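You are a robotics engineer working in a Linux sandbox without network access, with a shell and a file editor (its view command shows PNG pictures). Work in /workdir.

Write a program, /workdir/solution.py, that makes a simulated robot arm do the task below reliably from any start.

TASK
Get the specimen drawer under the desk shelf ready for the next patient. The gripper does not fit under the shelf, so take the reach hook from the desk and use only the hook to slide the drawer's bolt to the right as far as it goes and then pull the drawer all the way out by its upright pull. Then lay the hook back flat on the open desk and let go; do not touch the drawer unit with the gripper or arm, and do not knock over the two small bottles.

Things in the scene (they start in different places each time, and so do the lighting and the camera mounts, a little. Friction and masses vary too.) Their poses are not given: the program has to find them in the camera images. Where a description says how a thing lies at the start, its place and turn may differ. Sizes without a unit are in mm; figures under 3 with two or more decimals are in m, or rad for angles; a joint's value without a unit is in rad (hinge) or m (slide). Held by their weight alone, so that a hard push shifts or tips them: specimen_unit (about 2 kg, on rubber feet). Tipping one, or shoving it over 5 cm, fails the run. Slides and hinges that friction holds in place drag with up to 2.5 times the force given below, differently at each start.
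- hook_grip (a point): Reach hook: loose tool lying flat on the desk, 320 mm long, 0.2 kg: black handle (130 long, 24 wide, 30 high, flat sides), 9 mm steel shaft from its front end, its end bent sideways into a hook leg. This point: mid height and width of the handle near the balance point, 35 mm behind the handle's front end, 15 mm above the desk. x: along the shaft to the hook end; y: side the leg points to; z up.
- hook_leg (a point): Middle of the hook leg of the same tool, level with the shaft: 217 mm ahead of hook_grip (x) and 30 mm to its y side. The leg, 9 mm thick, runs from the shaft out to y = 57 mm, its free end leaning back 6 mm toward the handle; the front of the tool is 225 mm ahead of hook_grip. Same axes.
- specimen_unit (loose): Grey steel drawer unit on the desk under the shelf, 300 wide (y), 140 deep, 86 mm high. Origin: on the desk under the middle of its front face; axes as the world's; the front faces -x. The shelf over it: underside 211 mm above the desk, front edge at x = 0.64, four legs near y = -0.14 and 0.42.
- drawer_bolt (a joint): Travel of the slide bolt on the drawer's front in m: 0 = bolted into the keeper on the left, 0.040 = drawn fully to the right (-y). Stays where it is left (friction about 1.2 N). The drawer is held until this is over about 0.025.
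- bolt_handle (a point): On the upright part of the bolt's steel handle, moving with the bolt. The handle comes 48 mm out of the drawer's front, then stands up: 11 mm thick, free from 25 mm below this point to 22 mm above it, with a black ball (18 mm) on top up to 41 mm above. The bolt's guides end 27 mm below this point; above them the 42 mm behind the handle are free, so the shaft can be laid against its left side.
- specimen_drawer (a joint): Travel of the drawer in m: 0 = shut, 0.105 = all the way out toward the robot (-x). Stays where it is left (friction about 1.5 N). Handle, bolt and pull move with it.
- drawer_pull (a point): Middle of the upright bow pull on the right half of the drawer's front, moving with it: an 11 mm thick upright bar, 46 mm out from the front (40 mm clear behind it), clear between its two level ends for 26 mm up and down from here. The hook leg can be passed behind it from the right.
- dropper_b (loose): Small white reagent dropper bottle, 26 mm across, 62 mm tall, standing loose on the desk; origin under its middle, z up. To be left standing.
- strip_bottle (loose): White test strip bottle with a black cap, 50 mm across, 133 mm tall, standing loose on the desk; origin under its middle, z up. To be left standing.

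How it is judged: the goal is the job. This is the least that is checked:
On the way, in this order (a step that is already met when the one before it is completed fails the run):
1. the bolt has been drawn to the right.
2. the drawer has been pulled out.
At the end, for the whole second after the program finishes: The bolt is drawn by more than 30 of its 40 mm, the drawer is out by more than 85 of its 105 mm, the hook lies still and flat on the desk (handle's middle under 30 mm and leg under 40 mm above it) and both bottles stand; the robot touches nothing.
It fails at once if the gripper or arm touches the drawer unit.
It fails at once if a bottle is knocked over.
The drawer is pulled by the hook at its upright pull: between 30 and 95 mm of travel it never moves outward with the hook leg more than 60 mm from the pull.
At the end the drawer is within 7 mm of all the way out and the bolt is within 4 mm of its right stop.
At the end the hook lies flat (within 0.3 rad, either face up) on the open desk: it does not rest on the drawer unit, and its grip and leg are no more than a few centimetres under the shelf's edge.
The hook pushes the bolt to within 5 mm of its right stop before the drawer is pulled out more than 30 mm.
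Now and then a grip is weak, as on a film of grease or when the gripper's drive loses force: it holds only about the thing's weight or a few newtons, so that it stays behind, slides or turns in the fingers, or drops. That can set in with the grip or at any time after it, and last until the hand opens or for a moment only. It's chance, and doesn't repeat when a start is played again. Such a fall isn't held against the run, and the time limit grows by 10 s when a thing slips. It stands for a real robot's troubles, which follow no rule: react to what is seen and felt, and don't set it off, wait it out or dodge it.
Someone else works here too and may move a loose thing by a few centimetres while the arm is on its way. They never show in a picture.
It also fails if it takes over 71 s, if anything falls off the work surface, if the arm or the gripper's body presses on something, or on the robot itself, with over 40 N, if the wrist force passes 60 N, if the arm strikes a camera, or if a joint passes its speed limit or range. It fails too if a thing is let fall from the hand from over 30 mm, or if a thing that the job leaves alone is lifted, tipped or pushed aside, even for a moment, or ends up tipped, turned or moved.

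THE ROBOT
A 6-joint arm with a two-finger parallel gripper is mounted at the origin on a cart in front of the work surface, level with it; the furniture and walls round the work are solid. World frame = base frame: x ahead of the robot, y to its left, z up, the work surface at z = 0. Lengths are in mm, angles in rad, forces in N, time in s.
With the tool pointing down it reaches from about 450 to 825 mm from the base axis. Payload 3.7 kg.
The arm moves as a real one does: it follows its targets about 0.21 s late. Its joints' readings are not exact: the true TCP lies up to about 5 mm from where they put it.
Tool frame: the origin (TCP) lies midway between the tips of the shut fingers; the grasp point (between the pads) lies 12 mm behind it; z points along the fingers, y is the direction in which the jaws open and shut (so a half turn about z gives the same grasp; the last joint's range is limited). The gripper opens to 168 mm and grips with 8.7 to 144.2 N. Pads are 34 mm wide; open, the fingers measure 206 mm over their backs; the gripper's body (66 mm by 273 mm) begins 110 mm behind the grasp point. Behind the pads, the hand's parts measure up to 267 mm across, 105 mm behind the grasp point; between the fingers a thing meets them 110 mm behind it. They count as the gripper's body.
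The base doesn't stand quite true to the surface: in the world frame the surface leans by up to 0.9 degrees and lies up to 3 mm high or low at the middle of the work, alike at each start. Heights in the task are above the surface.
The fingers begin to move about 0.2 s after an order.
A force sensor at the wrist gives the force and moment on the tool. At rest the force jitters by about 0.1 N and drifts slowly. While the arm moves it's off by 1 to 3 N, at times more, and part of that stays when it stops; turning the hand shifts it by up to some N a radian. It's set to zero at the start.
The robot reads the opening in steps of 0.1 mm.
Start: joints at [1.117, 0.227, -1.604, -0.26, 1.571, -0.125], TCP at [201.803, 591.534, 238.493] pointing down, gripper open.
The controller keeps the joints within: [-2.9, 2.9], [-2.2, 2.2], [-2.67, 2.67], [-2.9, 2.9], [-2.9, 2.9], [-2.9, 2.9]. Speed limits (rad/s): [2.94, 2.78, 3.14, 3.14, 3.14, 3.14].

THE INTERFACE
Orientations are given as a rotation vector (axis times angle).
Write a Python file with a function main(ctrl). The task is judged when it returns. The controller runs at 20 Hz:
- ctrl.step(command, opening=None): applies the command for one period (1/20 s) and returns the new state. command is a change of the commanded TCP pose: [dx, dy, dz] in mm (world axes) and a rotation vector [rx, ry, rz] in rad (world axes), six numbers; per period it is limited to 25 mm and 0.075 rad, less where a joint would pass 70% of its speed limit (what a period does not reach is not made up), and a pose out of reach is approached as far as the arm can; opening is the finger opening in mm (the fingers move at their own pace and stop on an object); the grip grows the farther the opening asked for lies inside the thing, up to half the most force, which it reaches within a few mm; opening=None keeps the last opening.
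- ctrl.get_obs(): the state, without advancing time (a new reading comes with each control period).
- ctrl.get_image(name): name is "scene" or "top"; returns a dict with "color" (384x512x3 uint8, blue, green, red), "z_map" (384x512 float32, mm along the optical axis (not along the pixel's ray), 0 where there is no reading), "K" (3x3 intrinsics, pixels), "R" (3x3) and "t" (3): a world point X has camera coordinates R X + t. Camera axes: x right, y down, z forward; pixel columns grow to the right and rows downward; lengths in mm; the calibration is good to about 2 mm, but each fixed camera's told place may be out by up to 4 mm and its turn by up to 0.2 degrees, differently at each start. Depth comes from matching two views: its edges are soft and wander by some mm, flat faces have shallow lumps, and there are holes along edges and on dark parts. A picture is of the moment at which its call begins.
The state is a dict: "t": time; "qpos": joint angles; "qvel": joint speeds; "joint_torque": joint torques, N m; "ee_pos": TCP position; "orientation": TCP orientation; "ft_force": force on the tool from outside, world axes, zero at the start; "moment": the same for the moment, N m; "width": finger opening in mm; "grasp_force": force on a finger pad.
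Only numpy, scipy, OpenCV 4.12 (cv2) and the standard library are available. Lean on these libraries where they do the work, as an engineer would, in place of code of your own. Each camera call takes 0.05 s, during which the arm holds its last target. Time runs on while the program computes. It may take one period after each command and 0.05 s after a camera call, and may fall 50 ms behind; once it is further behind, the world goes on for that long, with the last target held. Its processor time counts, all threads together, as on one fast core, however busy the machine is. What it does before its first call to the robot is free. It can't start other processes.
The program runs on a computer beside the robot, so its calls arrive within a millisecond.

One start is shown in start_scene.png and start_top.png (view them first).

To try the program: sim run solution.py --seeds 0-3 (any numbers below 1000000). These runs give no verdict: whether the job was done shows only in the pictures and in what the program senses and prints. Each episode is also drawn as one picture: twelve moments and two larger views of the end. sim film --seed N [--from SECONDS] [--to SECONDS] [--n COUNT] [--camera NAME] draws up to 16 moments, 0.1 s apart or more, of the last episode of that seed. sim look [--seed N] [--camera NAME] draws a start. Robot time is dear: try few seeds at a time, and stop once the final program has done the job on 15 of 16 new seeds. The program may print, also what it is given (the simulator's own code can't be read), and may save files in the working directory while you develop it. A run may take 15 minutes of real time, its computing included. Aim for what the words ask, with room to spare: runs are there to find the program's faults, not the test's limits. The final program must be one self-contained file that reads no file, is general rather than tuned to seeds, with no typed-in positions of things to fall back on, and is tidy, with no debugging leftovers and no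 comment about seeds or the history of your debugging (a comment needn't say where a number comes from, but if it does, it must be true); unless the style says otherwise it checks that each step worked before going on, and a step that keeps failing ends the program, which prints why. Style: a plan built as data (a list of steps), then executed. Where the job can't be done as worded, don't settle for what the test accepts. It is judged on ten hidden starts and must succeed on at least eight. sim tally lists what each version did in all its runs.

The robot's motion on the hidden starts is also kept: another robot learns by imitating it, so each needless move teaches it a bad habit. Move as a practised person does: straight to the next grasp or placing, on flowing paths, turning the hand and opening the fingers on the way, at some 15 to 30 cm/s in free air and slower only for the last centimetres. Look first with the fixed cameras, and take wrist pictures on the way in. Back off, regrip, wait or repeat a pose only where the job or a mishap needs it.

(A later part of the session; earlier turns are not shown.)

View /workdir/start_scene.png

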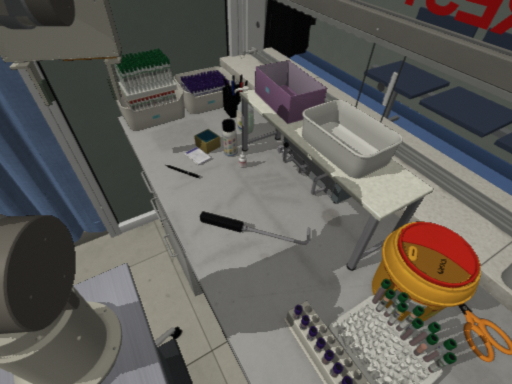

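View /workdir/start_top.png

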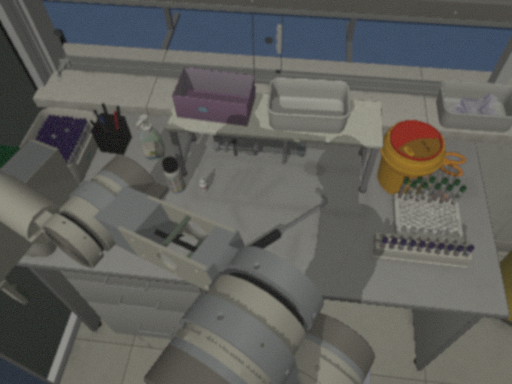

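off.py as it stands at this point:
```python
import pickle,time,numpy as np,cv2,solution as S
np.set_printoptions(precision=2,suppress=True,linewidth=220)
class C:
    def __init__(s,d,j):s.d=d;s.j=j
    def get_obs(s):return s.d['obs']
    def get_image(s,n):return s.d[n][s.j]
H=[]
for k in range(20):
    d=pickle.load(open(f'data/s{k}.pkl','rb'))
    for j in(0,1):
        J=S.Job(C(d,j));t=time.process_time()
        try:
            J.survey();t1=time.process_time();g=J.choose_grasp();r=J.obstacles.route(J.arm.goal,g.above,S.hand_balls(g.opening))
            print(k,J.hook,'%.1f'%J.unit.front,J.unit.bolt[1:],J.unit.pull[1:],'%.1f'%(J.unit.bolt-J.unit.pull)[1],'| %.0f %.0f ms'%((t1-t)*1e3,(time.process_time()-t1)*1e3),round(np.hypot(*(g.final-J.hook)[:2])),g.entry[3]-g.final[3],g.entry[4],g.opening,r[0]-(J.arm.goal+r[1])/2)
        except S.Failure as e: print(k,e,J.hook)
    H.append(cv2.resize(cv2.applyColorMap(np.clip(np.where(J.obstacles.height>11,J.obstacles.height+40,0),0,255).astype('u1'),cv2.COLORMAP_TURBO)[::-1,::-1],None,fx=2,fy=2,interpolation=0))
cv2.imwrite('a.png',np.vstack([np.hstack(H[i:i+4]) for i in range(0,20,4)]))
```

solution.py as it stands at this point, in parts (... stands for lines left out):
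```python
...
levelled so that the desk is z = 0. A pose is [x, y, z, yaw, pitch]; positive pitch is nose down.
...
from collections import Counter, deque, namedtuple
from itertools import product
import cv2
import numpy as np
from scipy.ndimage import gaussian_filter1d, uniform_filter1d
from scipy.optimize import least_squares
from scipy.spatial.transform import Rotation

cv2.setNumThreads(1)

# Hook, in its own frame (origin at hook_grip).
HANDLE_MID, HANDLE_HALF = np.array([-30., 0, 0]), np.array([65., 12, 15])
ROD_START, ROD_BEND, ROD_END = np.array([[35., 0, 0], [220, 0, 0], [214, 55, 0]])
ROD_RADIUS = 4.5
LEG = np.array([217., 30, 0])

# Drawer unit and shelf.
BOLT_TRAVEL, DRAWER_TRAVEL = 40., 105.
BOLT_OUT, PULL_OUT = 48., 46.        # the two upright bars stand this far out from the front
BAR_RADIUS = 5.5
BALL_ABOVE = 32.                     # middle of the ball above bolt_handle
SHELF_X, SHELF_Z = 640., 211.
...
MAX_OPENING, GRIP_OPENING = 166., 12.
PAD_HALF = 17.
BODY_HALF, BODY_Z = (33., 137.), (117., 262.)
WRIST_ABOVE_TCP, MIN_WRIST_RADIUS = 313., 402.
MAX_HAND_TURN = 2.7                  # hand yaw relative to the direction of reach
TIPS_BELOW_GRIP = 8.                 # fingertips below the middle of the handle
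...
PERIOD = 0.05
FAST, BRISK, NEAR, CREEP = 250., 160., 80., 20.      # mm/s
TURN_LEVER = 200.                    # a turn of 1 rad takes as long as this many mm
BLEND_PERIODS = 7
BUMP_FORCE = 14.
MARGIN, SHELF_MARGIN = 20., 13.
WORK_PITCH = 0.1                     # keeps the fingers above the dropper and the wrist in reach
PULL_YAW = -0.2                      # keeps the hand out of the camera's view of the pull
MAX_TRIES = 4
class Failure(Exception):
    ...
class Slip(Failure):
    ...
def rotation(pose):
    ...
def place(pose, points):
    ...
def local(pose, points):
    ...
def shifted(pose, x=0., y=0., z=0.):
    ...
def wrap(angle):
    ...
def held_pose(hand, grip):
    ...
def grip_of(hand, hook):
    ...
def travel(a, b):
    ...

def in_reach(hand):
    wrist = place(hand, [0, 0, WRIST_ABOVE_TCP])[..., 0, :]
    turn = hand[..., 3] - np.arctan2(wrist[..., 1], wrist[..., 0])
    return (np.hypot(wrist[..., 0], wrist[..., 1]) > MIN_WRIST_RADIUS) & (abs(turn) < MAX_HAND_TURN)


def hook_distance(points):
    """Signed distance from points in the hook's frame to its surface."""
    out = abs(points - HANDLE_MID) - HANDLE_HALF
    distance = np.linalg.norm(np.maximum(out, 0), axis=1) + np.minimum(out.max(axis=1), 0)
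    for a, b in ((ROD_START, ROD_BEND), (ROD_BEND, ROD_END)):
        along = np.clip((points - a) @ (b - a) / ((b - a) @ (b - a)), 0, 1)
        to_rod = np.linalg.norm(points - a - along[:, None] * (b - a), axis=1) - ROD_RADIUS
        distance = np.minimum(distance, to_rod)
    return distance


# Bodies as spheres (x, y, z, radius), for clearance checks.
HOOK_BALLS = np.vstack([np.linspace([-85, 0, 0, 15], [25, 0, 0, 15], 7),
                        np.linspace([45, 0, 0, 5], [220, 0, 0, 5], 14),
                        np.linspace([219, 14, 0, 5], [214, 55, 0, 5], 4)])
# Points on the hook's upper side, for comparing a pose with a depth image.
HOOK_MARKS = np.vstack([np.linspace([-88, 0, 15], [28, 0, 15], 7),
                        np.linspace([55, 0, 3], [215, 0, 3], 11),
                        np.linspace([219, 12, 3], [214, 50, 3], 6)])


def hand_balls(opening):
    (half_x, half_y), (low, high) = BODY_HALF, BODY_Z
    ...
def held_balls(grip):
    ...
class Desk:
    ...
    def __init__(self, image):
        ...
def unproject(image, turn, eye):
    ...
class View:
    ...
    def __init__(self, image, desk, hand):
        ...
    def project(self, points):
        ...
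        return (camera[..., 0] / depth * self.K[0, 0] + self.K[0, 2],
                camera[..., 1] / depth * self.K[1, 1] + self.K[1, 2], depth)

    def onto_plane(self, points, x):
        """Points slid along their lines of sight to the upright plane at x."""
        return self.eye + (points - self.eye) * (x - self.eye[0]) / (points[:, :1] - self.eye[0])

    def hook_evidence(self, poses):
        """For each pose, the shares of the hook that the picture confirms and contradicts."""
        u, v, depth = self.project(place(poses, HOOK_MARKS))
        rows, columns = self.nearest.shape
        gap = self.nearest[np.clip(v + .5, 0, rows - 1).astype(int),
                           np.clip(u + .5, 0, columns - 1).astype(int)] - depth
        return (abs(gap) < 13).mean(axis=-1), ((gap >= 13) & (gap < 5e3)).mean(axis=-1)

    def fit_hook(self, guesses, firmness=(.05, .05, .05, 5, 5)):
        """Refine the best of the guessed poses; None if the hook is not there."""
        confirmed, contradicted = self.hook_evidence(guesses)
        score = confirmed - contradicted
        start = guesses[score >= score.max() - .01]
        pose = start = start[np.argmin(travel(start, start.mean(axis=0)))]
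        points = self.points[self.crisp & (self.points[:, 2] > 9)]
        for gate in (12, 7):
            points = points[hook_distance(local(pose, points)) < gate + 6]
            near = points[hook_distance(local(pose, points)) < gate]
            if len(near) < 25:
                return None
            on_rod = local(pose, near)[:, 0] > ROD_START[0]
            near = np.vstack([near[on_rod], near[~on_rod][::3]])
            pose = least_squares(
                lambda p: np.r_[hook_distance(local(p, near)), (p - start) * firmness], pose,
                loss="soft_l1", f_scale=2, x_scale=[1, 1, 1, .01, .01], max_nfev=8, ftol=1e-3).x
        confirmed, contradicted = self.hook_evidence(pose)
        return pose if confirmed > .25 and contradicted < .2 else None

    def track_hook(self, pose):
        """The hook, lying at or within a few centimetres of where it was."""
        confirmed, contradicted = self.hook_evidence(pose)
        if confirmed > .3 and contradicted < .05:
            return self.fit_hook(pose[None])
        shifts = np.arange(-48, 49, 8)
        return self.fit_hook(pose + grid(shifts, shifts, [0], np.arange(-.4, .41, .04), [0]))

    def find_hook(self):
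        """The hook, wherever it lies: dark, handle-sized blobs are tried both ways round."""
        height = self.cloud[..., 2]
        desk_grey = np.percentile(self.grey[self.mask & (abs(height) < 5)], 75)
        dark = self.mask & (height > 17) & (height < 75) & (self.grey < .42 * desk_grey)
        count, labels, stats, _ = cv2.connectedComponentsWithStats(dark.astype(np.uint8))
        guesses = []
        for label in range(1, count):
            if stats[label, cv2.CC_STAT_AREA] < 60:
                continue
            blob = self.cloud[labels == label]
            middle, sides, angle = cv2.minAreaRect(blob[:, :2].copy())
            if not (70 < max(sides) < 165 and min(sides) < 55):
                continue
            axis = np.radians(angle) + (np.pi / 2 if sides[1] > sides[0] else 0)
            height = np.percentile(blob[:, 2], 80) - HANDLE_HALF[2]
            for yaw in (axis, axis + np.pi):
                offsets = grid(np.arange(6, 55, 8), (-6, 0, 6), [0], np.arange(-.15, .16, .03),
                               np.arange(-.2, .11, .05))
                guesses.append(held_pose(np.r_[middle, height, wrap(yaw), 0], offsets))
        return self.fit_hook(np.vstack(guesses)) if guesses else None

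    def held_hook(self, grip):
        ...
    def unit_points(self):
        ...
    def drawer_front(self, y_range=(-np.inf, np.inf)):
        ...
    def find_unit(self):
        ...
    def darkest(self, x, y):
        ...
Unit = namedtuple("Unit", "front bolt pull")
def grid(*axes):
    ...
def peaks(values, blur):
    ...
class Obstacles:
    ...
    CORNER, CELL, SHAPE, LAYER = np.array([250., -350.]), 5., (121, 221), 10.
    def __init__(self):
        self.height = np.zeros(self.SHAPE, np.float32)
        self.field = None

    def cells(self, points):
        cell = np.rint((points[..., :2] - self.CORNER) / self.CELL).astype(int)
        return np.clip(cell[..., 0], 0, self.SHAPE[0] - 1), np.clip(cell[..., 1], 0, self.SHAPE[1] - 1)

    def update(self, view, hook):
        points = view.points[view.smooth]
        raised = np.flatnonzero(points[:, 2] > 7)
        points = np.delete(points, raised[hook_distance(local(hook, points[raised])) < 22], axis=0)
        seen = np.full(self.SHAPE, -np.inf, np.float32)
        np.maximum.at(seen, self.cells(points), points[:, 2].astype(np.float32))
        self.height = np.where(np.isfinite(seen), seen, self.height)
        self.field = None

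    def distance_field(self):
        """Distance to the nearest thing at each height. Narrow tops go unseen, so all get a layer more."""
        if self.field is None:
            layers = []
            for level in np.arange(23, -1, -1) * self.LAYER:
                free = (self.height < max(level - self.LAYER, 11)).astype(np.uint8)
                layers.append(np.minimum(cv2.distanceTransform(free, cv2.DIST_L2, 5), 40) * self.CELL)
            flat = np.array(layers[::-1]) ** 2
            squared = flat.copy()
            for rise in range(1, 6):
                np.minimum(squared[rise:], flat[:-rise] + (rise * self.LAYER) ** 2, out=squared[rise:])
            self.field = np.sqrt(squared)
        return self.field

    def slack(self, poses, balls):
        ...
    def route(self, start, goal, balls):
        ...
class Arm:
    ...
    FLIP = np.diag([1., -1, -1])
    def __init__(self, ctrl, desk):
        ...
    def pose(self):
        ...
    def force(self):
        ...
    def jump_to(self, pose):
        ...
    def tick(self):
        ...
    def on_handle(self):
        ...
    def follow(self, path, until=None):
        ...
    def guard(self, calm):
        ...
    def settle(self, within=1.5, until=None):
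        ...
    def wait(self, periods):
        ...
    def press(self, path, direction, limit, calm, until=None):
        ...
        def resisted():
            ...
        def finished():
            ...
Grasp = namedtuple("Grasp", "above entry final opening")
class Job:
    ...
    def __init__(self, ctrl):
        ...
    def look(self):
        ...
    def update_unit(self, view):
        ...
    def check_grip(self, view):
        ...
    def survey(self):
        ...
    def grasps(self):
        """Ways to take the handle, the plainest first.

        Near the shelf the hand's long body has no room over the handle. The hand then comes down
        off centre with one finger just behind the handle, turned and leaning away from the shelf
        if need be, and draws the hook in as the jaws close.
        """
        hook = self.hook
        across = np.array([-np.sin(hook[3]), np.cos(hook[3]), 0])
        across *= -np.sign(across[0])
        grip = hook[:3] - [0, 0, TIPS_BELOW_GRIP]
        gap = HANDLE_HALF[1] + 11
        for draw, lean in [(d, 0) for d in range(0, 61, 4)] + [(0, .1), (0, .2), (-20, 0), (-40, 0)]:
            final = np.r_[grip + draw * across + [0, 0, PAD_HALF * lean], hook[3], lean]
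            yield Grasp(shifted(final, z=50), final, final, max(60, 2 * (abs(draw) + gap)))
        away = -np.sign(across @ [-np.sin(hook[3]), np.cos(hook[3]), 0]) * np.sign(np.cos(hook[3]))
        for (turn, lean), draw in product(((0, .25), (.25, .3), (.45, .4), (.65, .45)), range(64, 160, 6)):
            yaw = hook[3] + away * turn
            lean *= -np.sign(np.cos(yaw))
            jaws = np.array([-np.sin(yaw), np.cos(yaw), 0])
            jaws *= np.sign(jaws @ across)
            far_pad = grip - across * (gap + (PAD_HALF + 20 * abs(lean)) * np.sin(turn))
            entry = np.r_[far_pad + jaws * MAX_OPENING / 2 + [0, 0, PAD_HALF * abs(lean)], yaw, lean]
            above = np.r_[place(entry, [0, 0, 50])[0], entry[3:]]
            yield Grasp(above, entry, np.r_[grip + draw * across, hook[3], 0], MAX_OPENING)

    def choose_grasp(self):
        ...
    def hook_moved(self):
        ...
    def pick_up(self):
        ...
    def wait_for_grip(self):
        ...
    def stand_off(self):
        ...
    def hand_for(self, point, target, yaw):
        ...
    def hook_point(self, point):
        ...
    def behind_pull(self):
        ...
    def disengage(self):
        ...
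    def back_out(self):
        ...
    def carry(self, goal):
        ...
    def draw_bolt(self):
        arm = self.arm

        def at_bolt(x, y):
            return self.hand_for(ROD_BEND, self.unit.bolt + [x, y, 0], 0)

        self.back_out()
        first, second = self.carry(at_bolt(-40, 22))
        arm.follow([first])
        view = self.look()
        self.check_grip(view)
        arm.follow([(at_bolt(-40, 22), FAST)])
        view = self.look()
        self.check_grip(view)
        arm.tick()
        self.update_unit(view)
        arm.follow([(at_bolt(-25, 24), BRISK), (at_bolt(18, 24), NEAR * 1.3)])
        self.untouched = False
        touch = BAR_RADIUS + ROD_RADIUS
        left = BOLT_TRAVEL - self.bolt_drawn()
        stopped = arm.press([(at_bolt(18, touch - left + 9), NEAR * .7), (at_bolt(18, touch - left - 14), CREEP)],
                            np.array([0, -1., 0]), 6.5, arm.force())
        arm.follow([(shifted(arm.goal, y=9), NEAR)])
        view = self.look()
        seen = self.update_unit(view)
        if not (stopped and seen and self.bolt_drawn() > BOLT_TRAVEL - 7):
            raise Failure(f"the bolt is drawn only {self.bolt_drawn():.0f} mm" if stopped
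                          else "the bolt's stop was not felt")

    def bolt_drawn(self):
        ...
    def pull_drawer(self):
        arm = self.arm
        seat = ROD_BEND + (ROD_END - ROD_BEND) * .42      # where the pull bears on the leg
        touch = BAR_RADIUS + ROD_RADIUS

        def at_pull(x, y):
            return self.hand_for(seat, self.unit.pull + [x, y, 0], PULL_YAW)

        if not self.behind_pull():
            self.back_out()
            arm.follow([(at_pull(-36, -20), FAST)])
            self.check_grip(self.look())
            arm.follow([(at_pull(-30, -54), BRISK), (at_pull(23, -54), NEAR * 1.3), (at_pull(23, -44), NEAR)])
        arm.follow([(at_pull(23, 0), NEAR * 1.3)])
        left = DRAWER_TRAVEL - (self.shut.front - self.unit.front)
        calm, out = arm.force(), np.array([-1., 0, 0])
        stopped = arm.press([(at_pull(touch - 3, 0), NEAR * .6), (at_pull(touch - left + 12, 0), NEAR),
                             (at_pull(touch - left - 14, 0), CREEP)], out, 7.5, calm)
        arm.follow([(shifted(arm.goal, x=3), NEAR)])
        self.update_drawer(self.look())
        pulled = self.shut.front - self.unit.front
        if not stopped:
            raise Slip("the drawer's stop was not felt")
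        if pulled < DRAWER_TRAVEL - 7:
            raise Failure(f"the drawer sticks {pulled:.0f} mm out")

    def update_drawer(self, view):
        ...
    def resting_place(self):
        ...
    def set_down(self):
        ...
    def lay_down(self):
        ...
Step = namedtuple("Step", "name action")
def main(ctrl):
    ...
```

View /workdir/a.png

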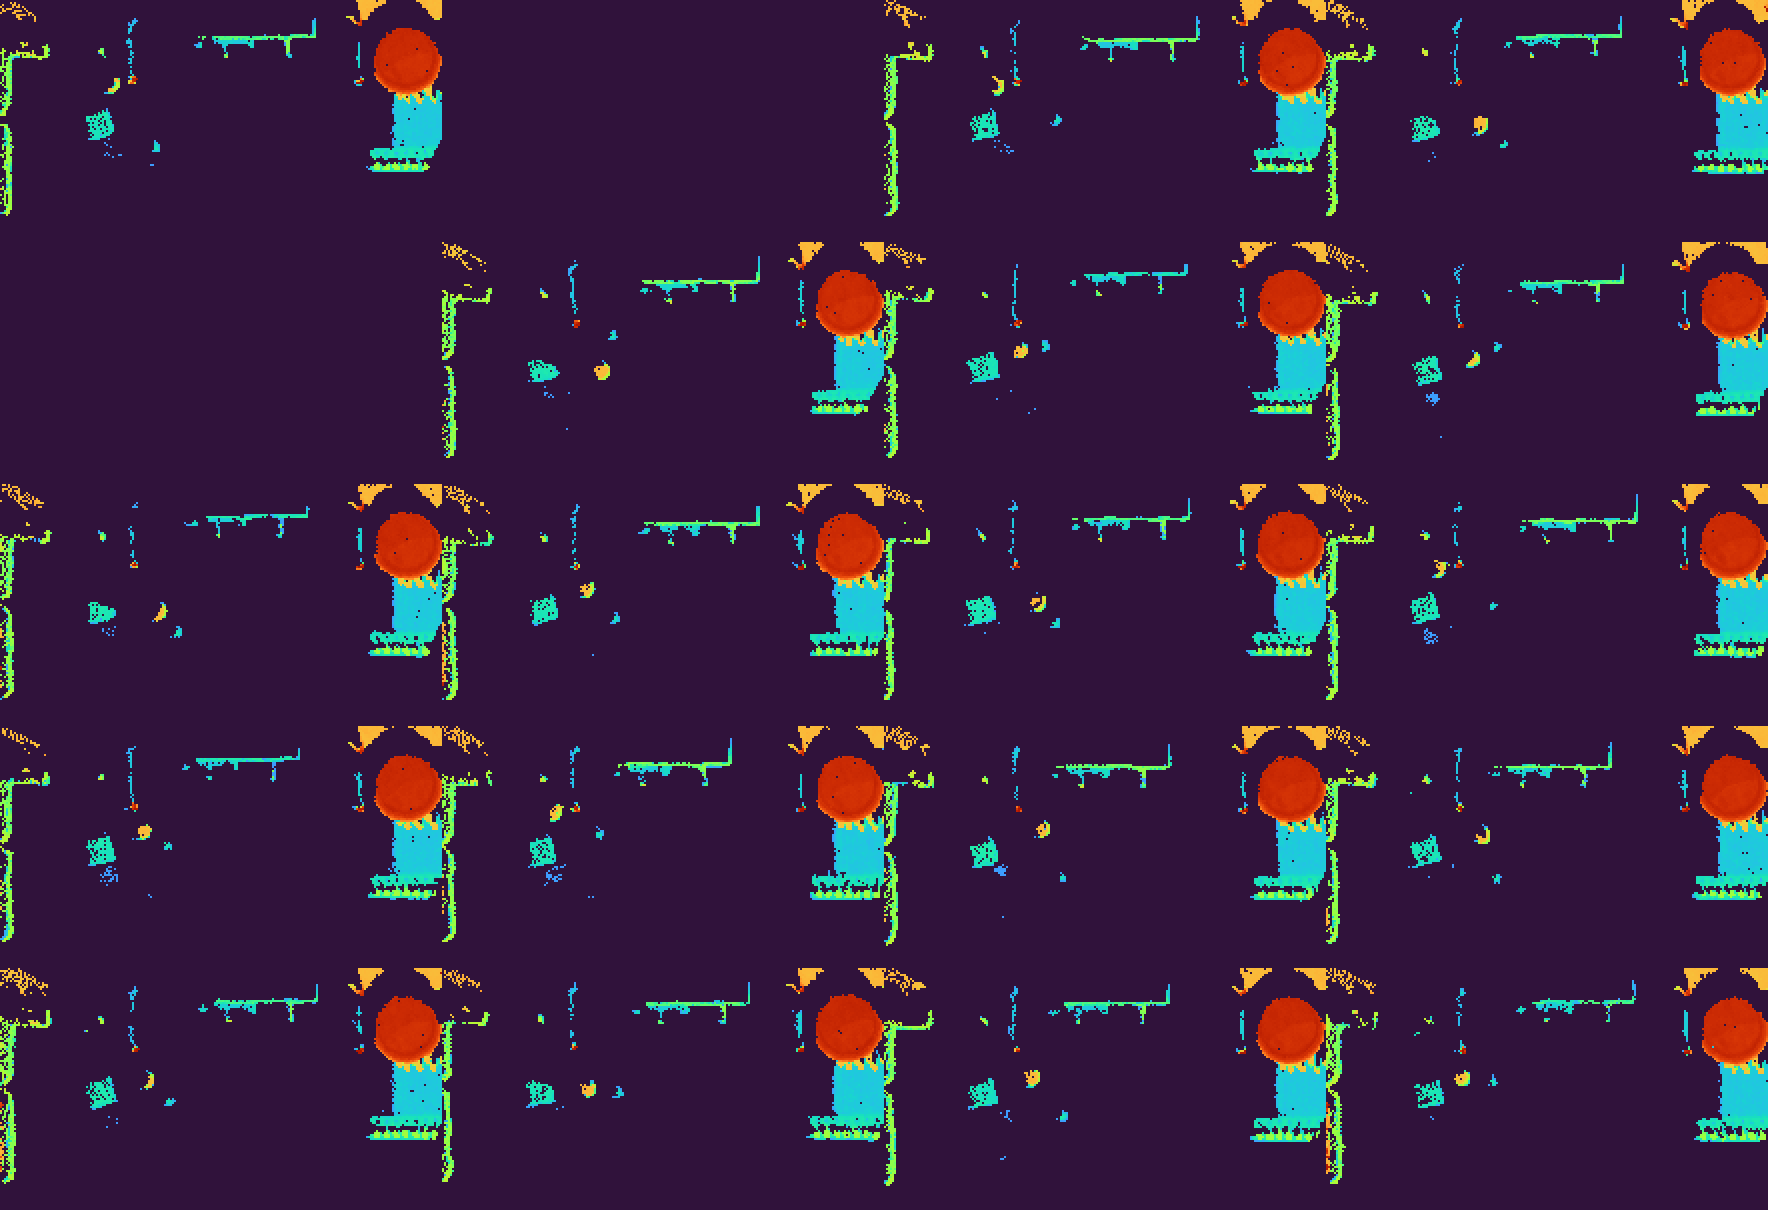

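```bash
cd /workdir; cat > dbg.py <<'E'
import pickle,numpy as np,cv2,solution as S
np.set_printoptions(precision=2,suppress=True,linewidth=220)
def show(v,pose,sel=None):
    im=np.zeros((400,900,3),'u1')
    if sel is None: sel=v.points[:,2]>7
    for m,c in((sel&~v.crisp,(120,60,60)),(sel&v.crisp,(0,255,255))):
        q=S.local(pose,v.points[m]);q=q[(abs(q[:,1]-10)<60)&(abs(q[:,2])<40)]
        for p in q:
            cv2.circle(im,(int(280+p[0]*2.4),int(160-p[1]*2.2)),1,c,-1);cv2.circle(im,(int(280+p[0]*2.4),int(330-p[2]*2.2)),1,c,-1)
    f=lambda x,y,o=160:(int(280+x*2.4),int(o-y*2.2))
    cv2.rectangle(im,f(-95,12),f(35,-12),(0,0,255));cv2.line(im,f(35,0),f(220,0),(0,0,255));cv2.line(im,f(214,55),f(220,0),(0,0,255))
    cv2.rectangle(im,f(-95,15,330),f(35,-15,330),(0,0,255));cv2.line(im,f(35,0,330),f(220,0,330),(0,0,255))
    return im
if __name__=='__main__':
  o=S.least_squares;last=[]
  def ls(*a,**k):
    r=o(*a,**k);print('   ',a[1],r.x,r.nfev,r.status,len(r.fun));last.append(r.x);return r
  S.least_squares=ls;R=[]
  for k,j in((1,0),(4,0),(12,0),(17,0),(8,0),(8,1),(5,0),(3,0)):
    i=pickle.load(open(f'data/s{k}.pkl','rb'))['scene'][j];v=S.View(i,S.Desk(i),np.array([200,590,240,1.2,0.]))
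    print(k,v.find_hook(),v.hook_evidence(last[-1]));R.append(show(v,last[-1]))
  cv2.imwrite('a.png',np.vstack([np.hstack(R[i:i+2]) for i in range(0,8,2)]))
E
python3 dbg.py
```

View /workdir/a.png

```text
    [415.1  -26.23  14.94  -1.83   0.1 ] [416.79 -16.53  14.46  -1.85  -0.02] 8 2 109
    [416.79 -16.53  14.46  -1.85  -0.02] [417.45 -17.59  14.72  -1.95  -0.01] 5 2 119
1 None (np.float64(0.2916666666666667), np.float64(0.7083333333333334))
    [ 422.69 -201.03   13.2     1.64    0.1 ] [ 430.6  -205.98   22.74    1.62    0.11] 8 0 94
    [ 430.6  -205.98   22.74    1.62    0.11] [ 434.96 -210.48   31.09    1.56    0.01] 6 2 134
4 None (np.float64(0.08333333333333333), np.float64(0.7083333333333334))
    [ 423.94 -239.29   16.94    1.59    0.1 ] [ 434.21 -232.92   26.58    1.6     0.07] 8 0 117
    [ 434.21 -232.92   26.58    1.6     0.07] [ 433.96 -229.63   29.19    1.61    0.05] 8 0 162
12 None (np.float64(0.25), np.float64(0.5416666666666666))
    [ 427.48 -193.52   18.23    1.56    0.1 ] [ 418.45 -200.44   28.81    1.56    0.04] 8 0 137
    [ 418.45 -200.44   28.81    1.56    0.04] [ 418.93 -204.87   30.59    1.55    0.05] 6 2 145
17 None (np.float64(0.0), np.float64(1.0))
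    [513.77  51.35  15.44   1.03   0.05] [507.19  44.06  14.52   1.07   0.01] 7 2 131
    [507.19  44.06  14.52   1.07   0.01] [505.73  40.36  14.52   1.07   0.  ] 6 2 161
8 [505.73  40.36  14.52   1.07   0.  ] (np.float64(1.0), np.float64(0.0))
    [513.23  51.11  16.24   1.03   0.05] [507.1   44.11  14.8    1.07   0.02] 7 2 130
    [507.1   44.11  14.8    1.07   0.02] [509.45  37.78  14.93   1.13   0.02] 8 0 165
8 [509.45  37.78  14.93   1.13   0.02] (np.float64(1.0), np.float64(0.0))
    [514.91  95.52  13.9    2.11  -0.  ] [515.   106.33  13.17   2.16   0.  ] 8 0 264
    [515.   106.33  13.17   2.16   0.  ] [514.7  106.77  13.18   2.16   0.  ] 3 2 258
5 [514.7  106.77  13.18   2.16   0.  ] (np.float64(0.9583333333333334), np.float64(0.0))
    [422.45  37.15  14.67   0.45   0.05] [423.64  36.54  14.66   0.35  -0.01] 6 2 223
    [423.64  36.54  14.66   0.35  -0.01] [423.53  36.5   14.68   0.35  -0.01] 2 2 249
3 [423.53  36.5   14.68   0.35  -0.01] (np.float64(0.9583333333333334), np.float64(0.041666666666666664))
```

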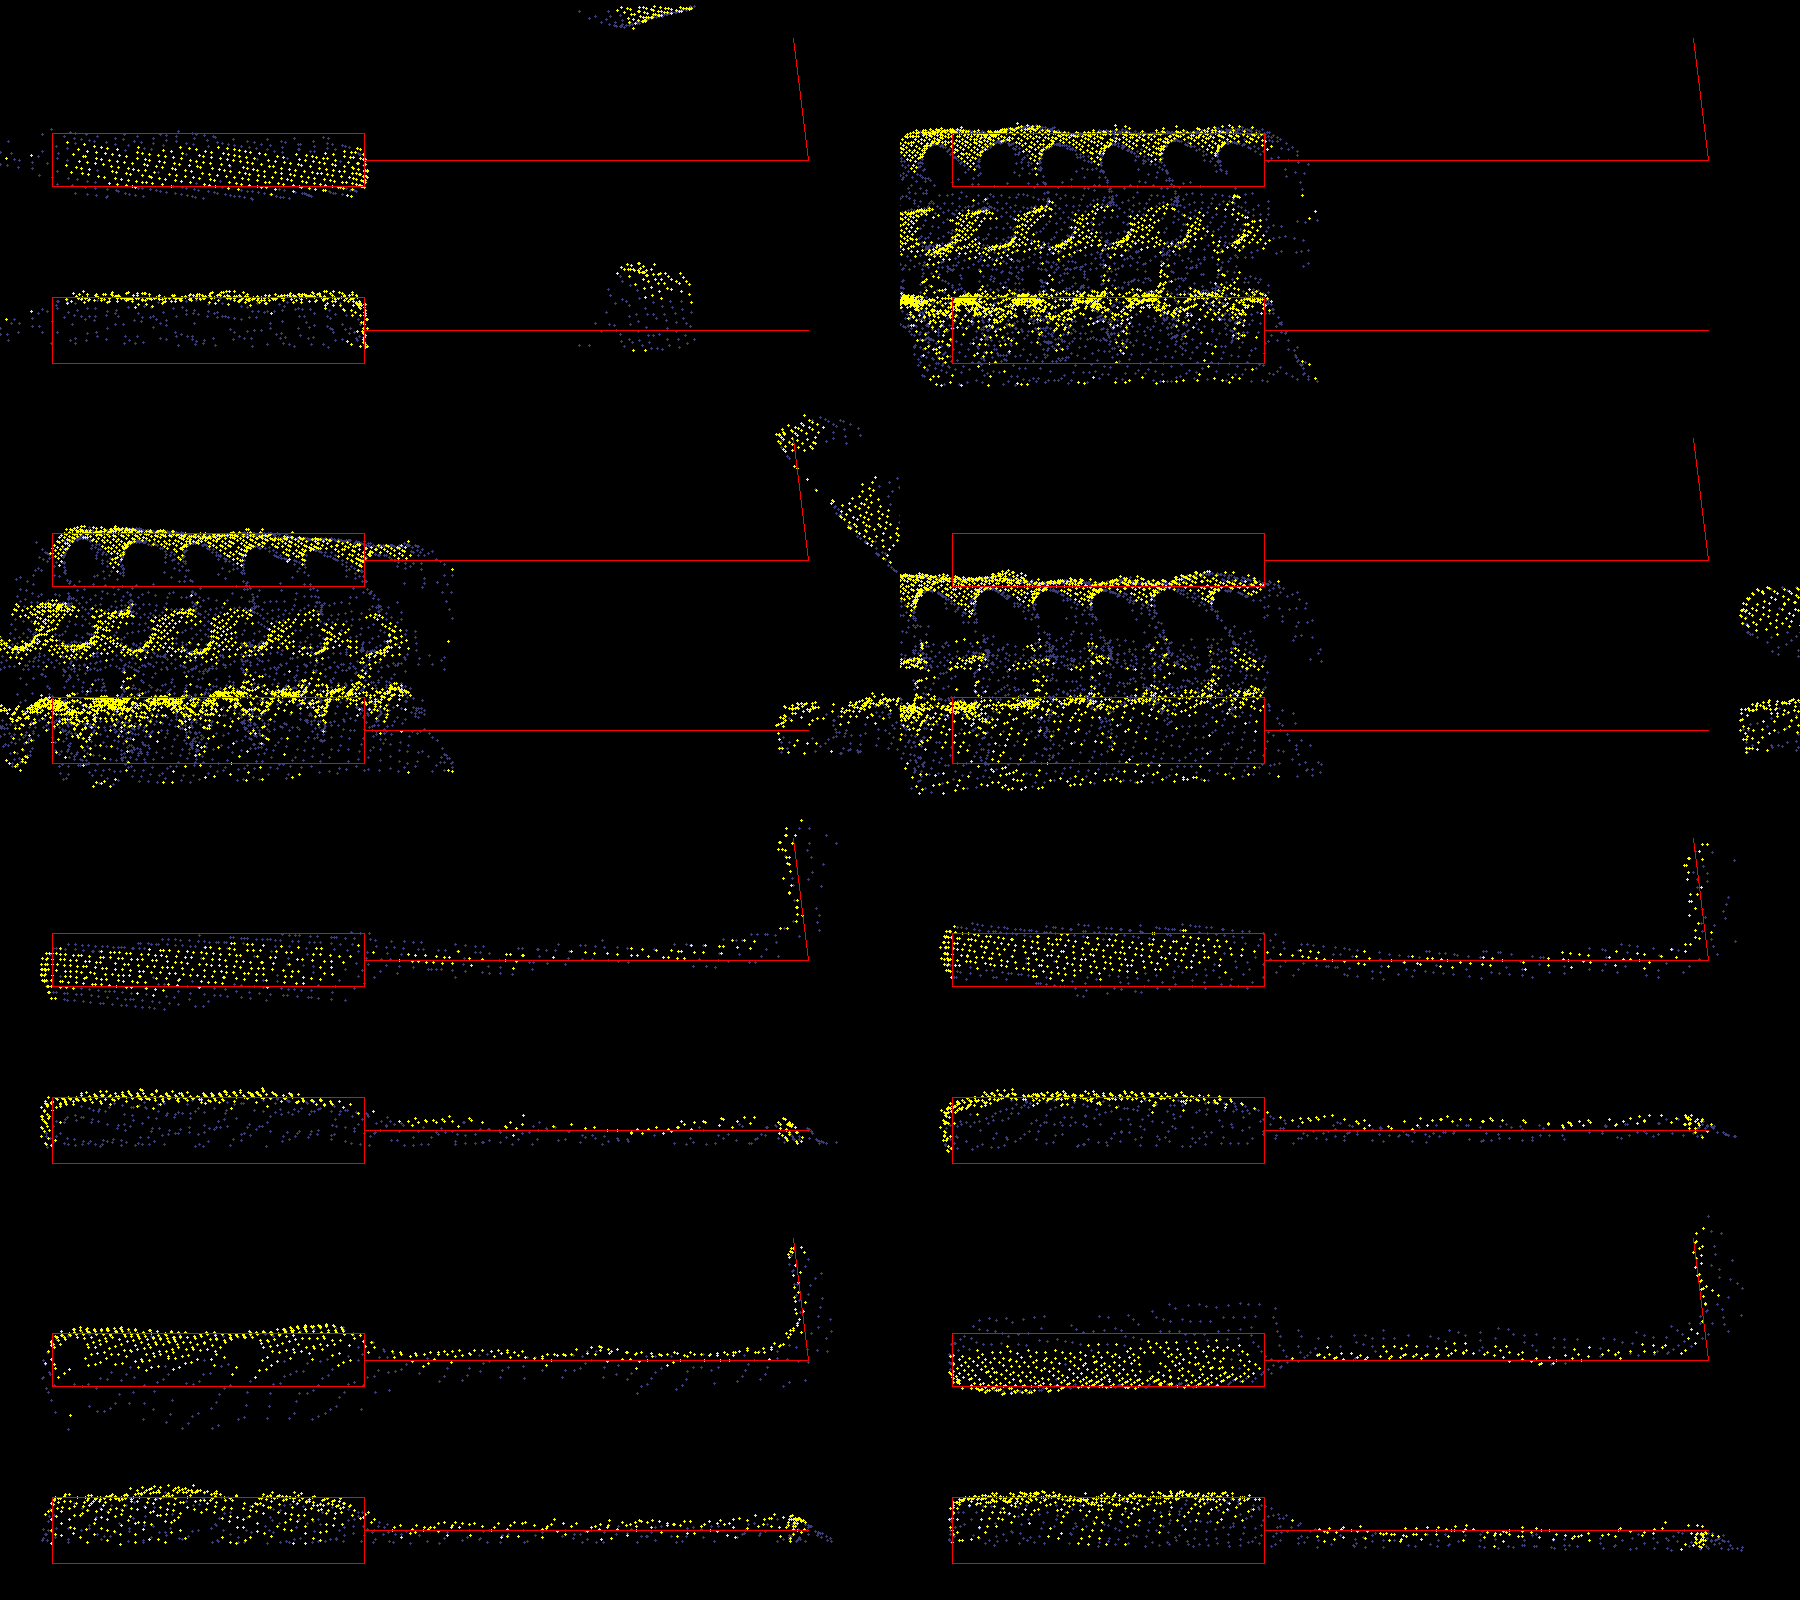

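```bash
cd /workdir; cat > ed.py <<'E'
def rep(*pairs):
    s=open('solution.py').read()
    for a,b in zip(pairs[::2],pairs[1::2]):
        assert s.count(a)==1,(s.count(a),a)
        s=s.replace(a,b)
    open('solution.py','w').write(s)
def between(a,b,new):
    s=open('solution.py').read();i=s.index(a);j=s.index(b,i) if b else len(s)
    open('solution.py','w').write(s[:i]+new+s[j:])
E
python3 - <<'E'
from ed import *
between('ROD_START, ROD_BEND','ROD_RADIUS','''ROD = np.array([[35., 0, 0], [207, 0, 0], [219.5, 12, 0], [214, 55, 0]])     # its centre line
ROD_BEND, ROD_END = np.array([220., 0, 0]), ROD[-1]      # where shaft and leg would meet; the tip
''')
between('def hook_distance','# Bodies as','''def handle_distance(points):
    """Signed distance from points in the hook's frame to the handle's surface."""
    out = abs(points - HANDLE_MID) - HANDLE_HALF
    return np.linalg.norm(np.maximum(out, 0), axis=1) + np.minimum(out.max(axis=1), 0)


def rod_offset(points):
    """Vectors from the rod's centre line to points in the hook's frame."""
    spans = np.diff(ROD, axis=0)
    offsets = points[:, None] - ROD[:-1]
    offsets -= np.clip((offsets * spans).sum(-1) / (spans ** 2).sum(-1), 0, 1)[..., None] * spans
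    return offsets[np.arange(len(points)), (offsets ** 2).sum(-1).argmin(axis=1)]


def on_hook(pose, points, within):
    """Which points lie within a distance of the handle, and which of the rod's centre line."""
    points = local(pose, points)
    handle, rod = np.zeros((2, len(points)), bool)
    near = (abs(points - [65, 22, 0]) < np.array([160, 35, 15]) + within).all(axis=1)
    handle[near] = handle_distance(points[near]) < within
    rod[near] = np.linalg.norm(rod_offset(points[near]), axis=1) < within
    return handle, rod & ~handle


''')
between('    def hook_evidence','    def track_hook','''    def hook_evidence(self, poses):
        """For each pose: the shares of the hook that the picture confirms and contradicts,
        and a score for the match."""
        marks = place(poses, HOOK_MARKS)
        u, v, depth = self.project(marks)
        rows, columns = self.nearest.shape
        gap = self.nearest[np.clip(v + .5, 0, rows - 1).astype(int),
                           np.clip(u + .5, 0, columns - 1).astype(int)] - depth
        gap[marks[..., 2] < 12] = 100
        confirmed, contradicted = abs(gap) < 14, (gap >= 14) & (gap < 5e3)
        score = np.maximum(1 - (gap / 16) ** 2, 0) - contradicted
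        return confirmed.mean(axis=-1), contradicted.mean(axis=-1), score.mean(axis=-1)

    def fit_hook(self, guesses, firmness=(.05, .05, .05, 5, 5)):
        """Refine the best of the guessed poses; None if the hook is not there."""
        pose = start = guesses[np.argmax(self.hook_evidence(guesses)[2])]
        points = self.points[self.crisp & (self.points[:, 2] > 10)]
        for gate in (14, 8):
            handle, rod = on_hook(pose, points, gate)
            if rod.sum() < 12:
                return None
            handle, rod = points[handle][::4], points[rod]
            sight = rod - self.eye
            rod = rod + ROD_RADIUS / 2 * sight / np.linalg.norm(sight, axis=1, keepdims=True)

            def misfit(p):
                inside = local(p, np.vstack([handle, rod]))
                return np.r_[handle_distance(inside[:len(handle)]),
                             rod_offset(inside[len(handle):]).ravel(), (p - start) * firmness]

            pose = least_squares(misfit, pose, loss="soft_l1", f_scale=4,
                                 x_scale=[1, 1, 1, .01, .01], max_nfev=5, ftol=3e-3).x
        confirmed, contradicted, _ = self.hook_evidence(pose)
        return pose if confirmed > .25 and contradicted < .2 else None

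''')
rep('confirmed, contradicted = self.hook_evidence(pose)','confirmed, contradicted, _ = self.hook_evidence(pose)',
'np.arange(-.2, .11, .05)','np.arange(-.2, .01, .05)',
'np.linspace([55, 0, 3], [215, 0, 3], 11)','np.linspace([55, 0, 3], [205, 0, 3], 11)')
between('    def update(self, view, hook)','    def distance_field','''    def update(self, view, hook):
        points = view.points[view.smooth]
        raised = np.flatnonzero(points[:, 2] > 7)
        points = np.delete(points, raised[np.logical_or(*on_hook(hook, points[raised], 22))], axis=0)
        seen = self.tallest(points)
        # A thing's far side is out of sight: carry its height on into the unseen cells behind it.
        tall = points[points[:, 2] > 25]
        sight = (tall - view.eye) * [1, 1, 0]
        sight /= np.linalg.norm(sight, axis=1, keepdims=True)
        behind = self.tallest(np.vstack([tall + depth * sight for depth in (6, 12, 18, 24)]))
        self.height = np.where(np.isfinite(seen), seen, np.maximum(behind, self.height))
        self.field = None

    def tallest(self, points):
        heights = np.full(self.SHAPE, -np.inf, np.float32)
        np.maximum.at(heights, self.cells(points), points[:, 2].astype(np.float32))
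        return heights

''')
rep('at_bolt(18, 24)','at_bolt(25, 24)','at_bolt(18, touch - left + 9)','at_bolt(25, touch - left + 9)','at_bolt(18, touch - left - 14)','at_bolt(25, touch - left - 14)',
'(ROD_END - ROD_BEND) * .42','(ROD_END - ROD_BEND) * .5')
between('        away = -np.sign','            jaws = np.array','''        slants = [(0, .25)] + [(side * turn, lean) for turn, lean in ((.25, .3), (.45, .4), (.65, .5), (.85, .5))
                               for side in (1, -1)]
        for (turn, lean), draw in product(slants, range(64, 160, 8)):
            yaw = hook[3] + turn
            lean *= -np.sign(np.cos(yaw))
''')
rep('* np.sin(turn))','* abs(np.sin(turn)))')
E
OMP_NUM_THREADS=1 python3 off.py
```

```text
0 [492.31 102.81  15.39   1.06   0.02] 758.7 [189.33  70.71] [30.39 53.25] 158.9 | 151 15 ms 4 0.0 0.0 60 [0. 0. 0. 0. 0.]
0 [491.93 103.3   15.4    1.05   0.01] 758.8 [189.31  70.79] [28.39 53.02] 160.9 | 128 13 ms 4 0.0 0.0 60 [0. 0. 0. 0. 0.]
1 [440.37  40.3   13.91   1.18   0.01] 762.3 [253.73  71.57] [99.03 48.2 ] 154.7 | 79 18 ms 0 0.0 0.0 60 [0. 0. 0. 0. 0.]
1 [439.81  40.96  14.3    1.17   0.01] 762.9 [254.34  70.91] [99.75 47.44] 154.6 | 87 16 ms 0 0.0 0.0 60 [0. 0. 0. 0. 0.]
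2 [462.48  57.57  14.81   0.84   0.01] 752.3 [189.55  69.18] [34.28 48.39] 155.3 | 88 15 ms 0 0.0 0.0 60 [0. 0. 0. 0. 0.]
2 [463.46  57.82  14.69   0.85   0.01] 752.7 [190.2  68.8] [33.97 48.06] 156.2 | 88 16 ms 0 0.0 0.0 60 [0. 0. 0. 0. 0.]
3 [425.4   38.78  13.61   0.37   0.01] 761.1 [238.15  70.88] [77.03 50.57] 161.1 | 94 14 ms 0 0.0 0.0 60 [0. 0. 0. 0. 0.]
3 [424.12  38.01  14.23   0.37   0.01] 761.8 [238.65  70.29] [78.71 48.67] 159.9 | 99 15 ms 0 0.0 0.0 60 [0. 0. 0. 0. 0.]
4 [519.07  31.18  15.12   2.13   0.01] 760.8 [182.34  69.  ] [26.08 49.1 ] 156.3 | 110 16 ms 32 0.0 0.0 110.0 [0. 0. 0. 0. 0.]
4 [519.71  31.34  14.46   2.13   0.01] 760.8 [182.7   68.91] [27.77 47.65] 154.9 | 100 15 ms 32 0.0 0.0 110.0 [0. 0. 0. 0. 0.]
5 [514.77 105.84  13.09   2.17  -0.  ] 752.5 [185.7   69.79] [23.33 54.  ] 162.4 | 82 16 ms 24 0.0 0.0 94.0 [0. 0. 0. 0. 0.]
5 [514.79 104.3   12.94   2.16  -0.  ] 752.5 [185.8  69.7] [26.24 48.62] 159.6 | 115 16 ms 28 0.0 0.0 102.0 [0. 0. 0. 0. 0.]
6 [551.89  16.22  14.04   1.64   0.01] 770.8 [218.39  70.57] [60.   52.85] 158.4 | 88 23 ms 72 0.25 0.3 166.0 [0. 0. 0. 0. 0.]
6 [551.18  16.23  14.02   1.65   0.  ] 771.5 [219.19  69.89] [60.9 49.8] 158.3 | 98 19 ms 64 0.0 0.25 166.0 [0. 0. 0. 0. 0.]
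7 [538.77  80.9   13.52   2.15   0.01] 751.8 [232.19  69.77] [75.01 47.2 ] 157.2 | 88 18 ms 56 0.0 0.0 158.0 [0. 0. 0. 0. 0.]
7 [539.85  80.74  13.64   2.15   0.01] 751.5 [232.06  70.14] [74.55 45.13] 157.5 | 86 17 ms 56 0.0 0.0 158.0 [0. 0. 0. 0. 0.]
8 [507.88  37.36  14.73   1.12   0.  ] 772.1 [208.41  69.71] [50.45 52.14] 158.0 | 97 15 ms 24 0.0 0.0 94.0 [0. 0. 0. 0. 0.]
8 [508.63  36.46  15.5    1.13   0.01] 771.9 [208.17  70.02] [51.91 49.56] 156.3 | 111 16 ms 24 0.0 0.0 94.0 [0. 0. 0. 0. 0.]
9 [505.14  75.39  15.02   1.65   0.01] 752.6 [181.54  69.35] [23.93 52.11] 157.6 | 75 15 ms 20 0.0 0.0 86.0 [0. 0. 0. 0. 0.]
9 [504.35  75.28  14.11   1.65   0.01] 752.9 [181.92  68.8 ] [24.11 53.6 ] 157.8 | 69 15 ms 20 0.0 0.0 86.0 [0. 0. 0. 0. 0.]
10 [541.84 -29.4   14.29   1.39   0.  ] 765.3 [213.73  69.62] [54.33 48.57] 159.4 | 91 19 ms 60 0.0 0.0 166.0 [0. 0. 0. 0. 0.]
10 [541.99 -29.31  14.01   1.38  -0.  ] 765.2 [213.58  69.75] [52.9  48.24] 160.7 | 85 19 ms 60 0.0 0.0 166.0 [0. 0. 0. 0. 0.]
11 there is no room to take the handle [531.14 -88.69  14.06   1.95   0.01]
11 there is no room to take the handle [530.93 -88.85  13.96   1.95  -0.  ]
12 [435.67  46.31  14.28   0.71   0.01] 767.9 [225.75  73.6 ] [68.64 47.97] 157.1 | 125 15 ms 0 0.0 0.0 60 [0. 0. 0. 0. 0.]
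12 [436.96  46.73  14.22   0.71  -0.  ] 768.1 [226.06  73.14] [72.04 44.23] 154.0 | 79 13 ms 0 0.0 0.0 60 [0. 0. 0. 0. 0.]
13 [425.87  33.23  14.51   0.91   0.01] 755.1 [251.81  69.62] [96.29 49.33] 155.5 | 74 12 ms 0 0.0 0.0 60 [0. 0. 0. 0. 0.]
13 [426.66  32.34  15.43   0.91   0.01] 755.6 [252.52  68.73] [95.88 45.07] 156.6 | 85 14 ms 0 0.0 0.0 60 [0. 0. 0. 0. 0.]
14 [535.54  99.78  14.25   2.15   0.01] 748.9 [258.67  71.16] [105.05  49.33] 153.6 | 78 16 ms 52 0.0 0.0 150.0 [0. 0. 0. 0. 0.]
14 [536.    97.78  14.25   2.15   0.01] 749.4 [259.36  69.99] [105.6   47.67] 153.8 | 77 16 ms 52 0.0 0.0 150.0 [0. 0. 0. 0. 0.]
15 there is no room to take the handle [600.16 130.48  14.16  -1.87   0.01]
15 there is no room to take the handle [599.81 130.56  14.49  -1.87   0.01]
16 [520.8   59.24  14.37   1.97   0.01] 768.8 [185.06  69.91] [24.22 53.26] 160.8 | 76 17 ms 36 0.0 0.0 118.0 [0. 0. 0. 0. 0.]
16 [521.19  58.32  14.21   1.97   0.01] 769.2 [185.58  69.69] [23.65 53.96] 161.9 | 84 16 ms 40 0.0 0.0 126.0 [0. 0. 0. 0. 0.]
17 [441.9  125.76  14.09   1.7    0.01] 762.9 [207.34  71.05] [47.5  49.65] 159.8 | 76 14 ms 0 0.0 0.0 60 [0. 0. 0. 0. 0.]
17 [441.71 126.52  14.34   1.7    0.  ] 763.2 [207.34  70.69] [45.9  49.83] 161.4 | 103 14 ms 0 0.0 0.0 60 [0. 0. 0. 0. 0.]
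18 [452.22   9.85  14.38   1.24   0.01] 762.8 [263.54  71.99] [106.15  45.36] 157.4 | 107 14 ms 0 0.0 0.0 60 [0. 0. 0. 0. 0.]
18 [452.89   8.24  14.75   1.25   0.  ] 763.5 [264.27  71.49] [106.98  46.97] 157.3 | 109 15 ms 0 0.0 0.0 60 [0. 0. 0. 0. 0.]
19 [473.78 -14.61  13.96   1.63   0.01] 767.7 [202.55  69.92] [49.44 49.72] 153.1 | 82 13 ms 0 0.0 0.0 60 [0. 0. 0. 0. 0.]
19 [472.65 -13.99  14.25   1.63   0.01] 767.3 [201.76  70.75] [47.5  48.49] 154.3 | 91 14 ms 0 0.0 0.0 60 [0. 0. 0. 0. 0.]
```

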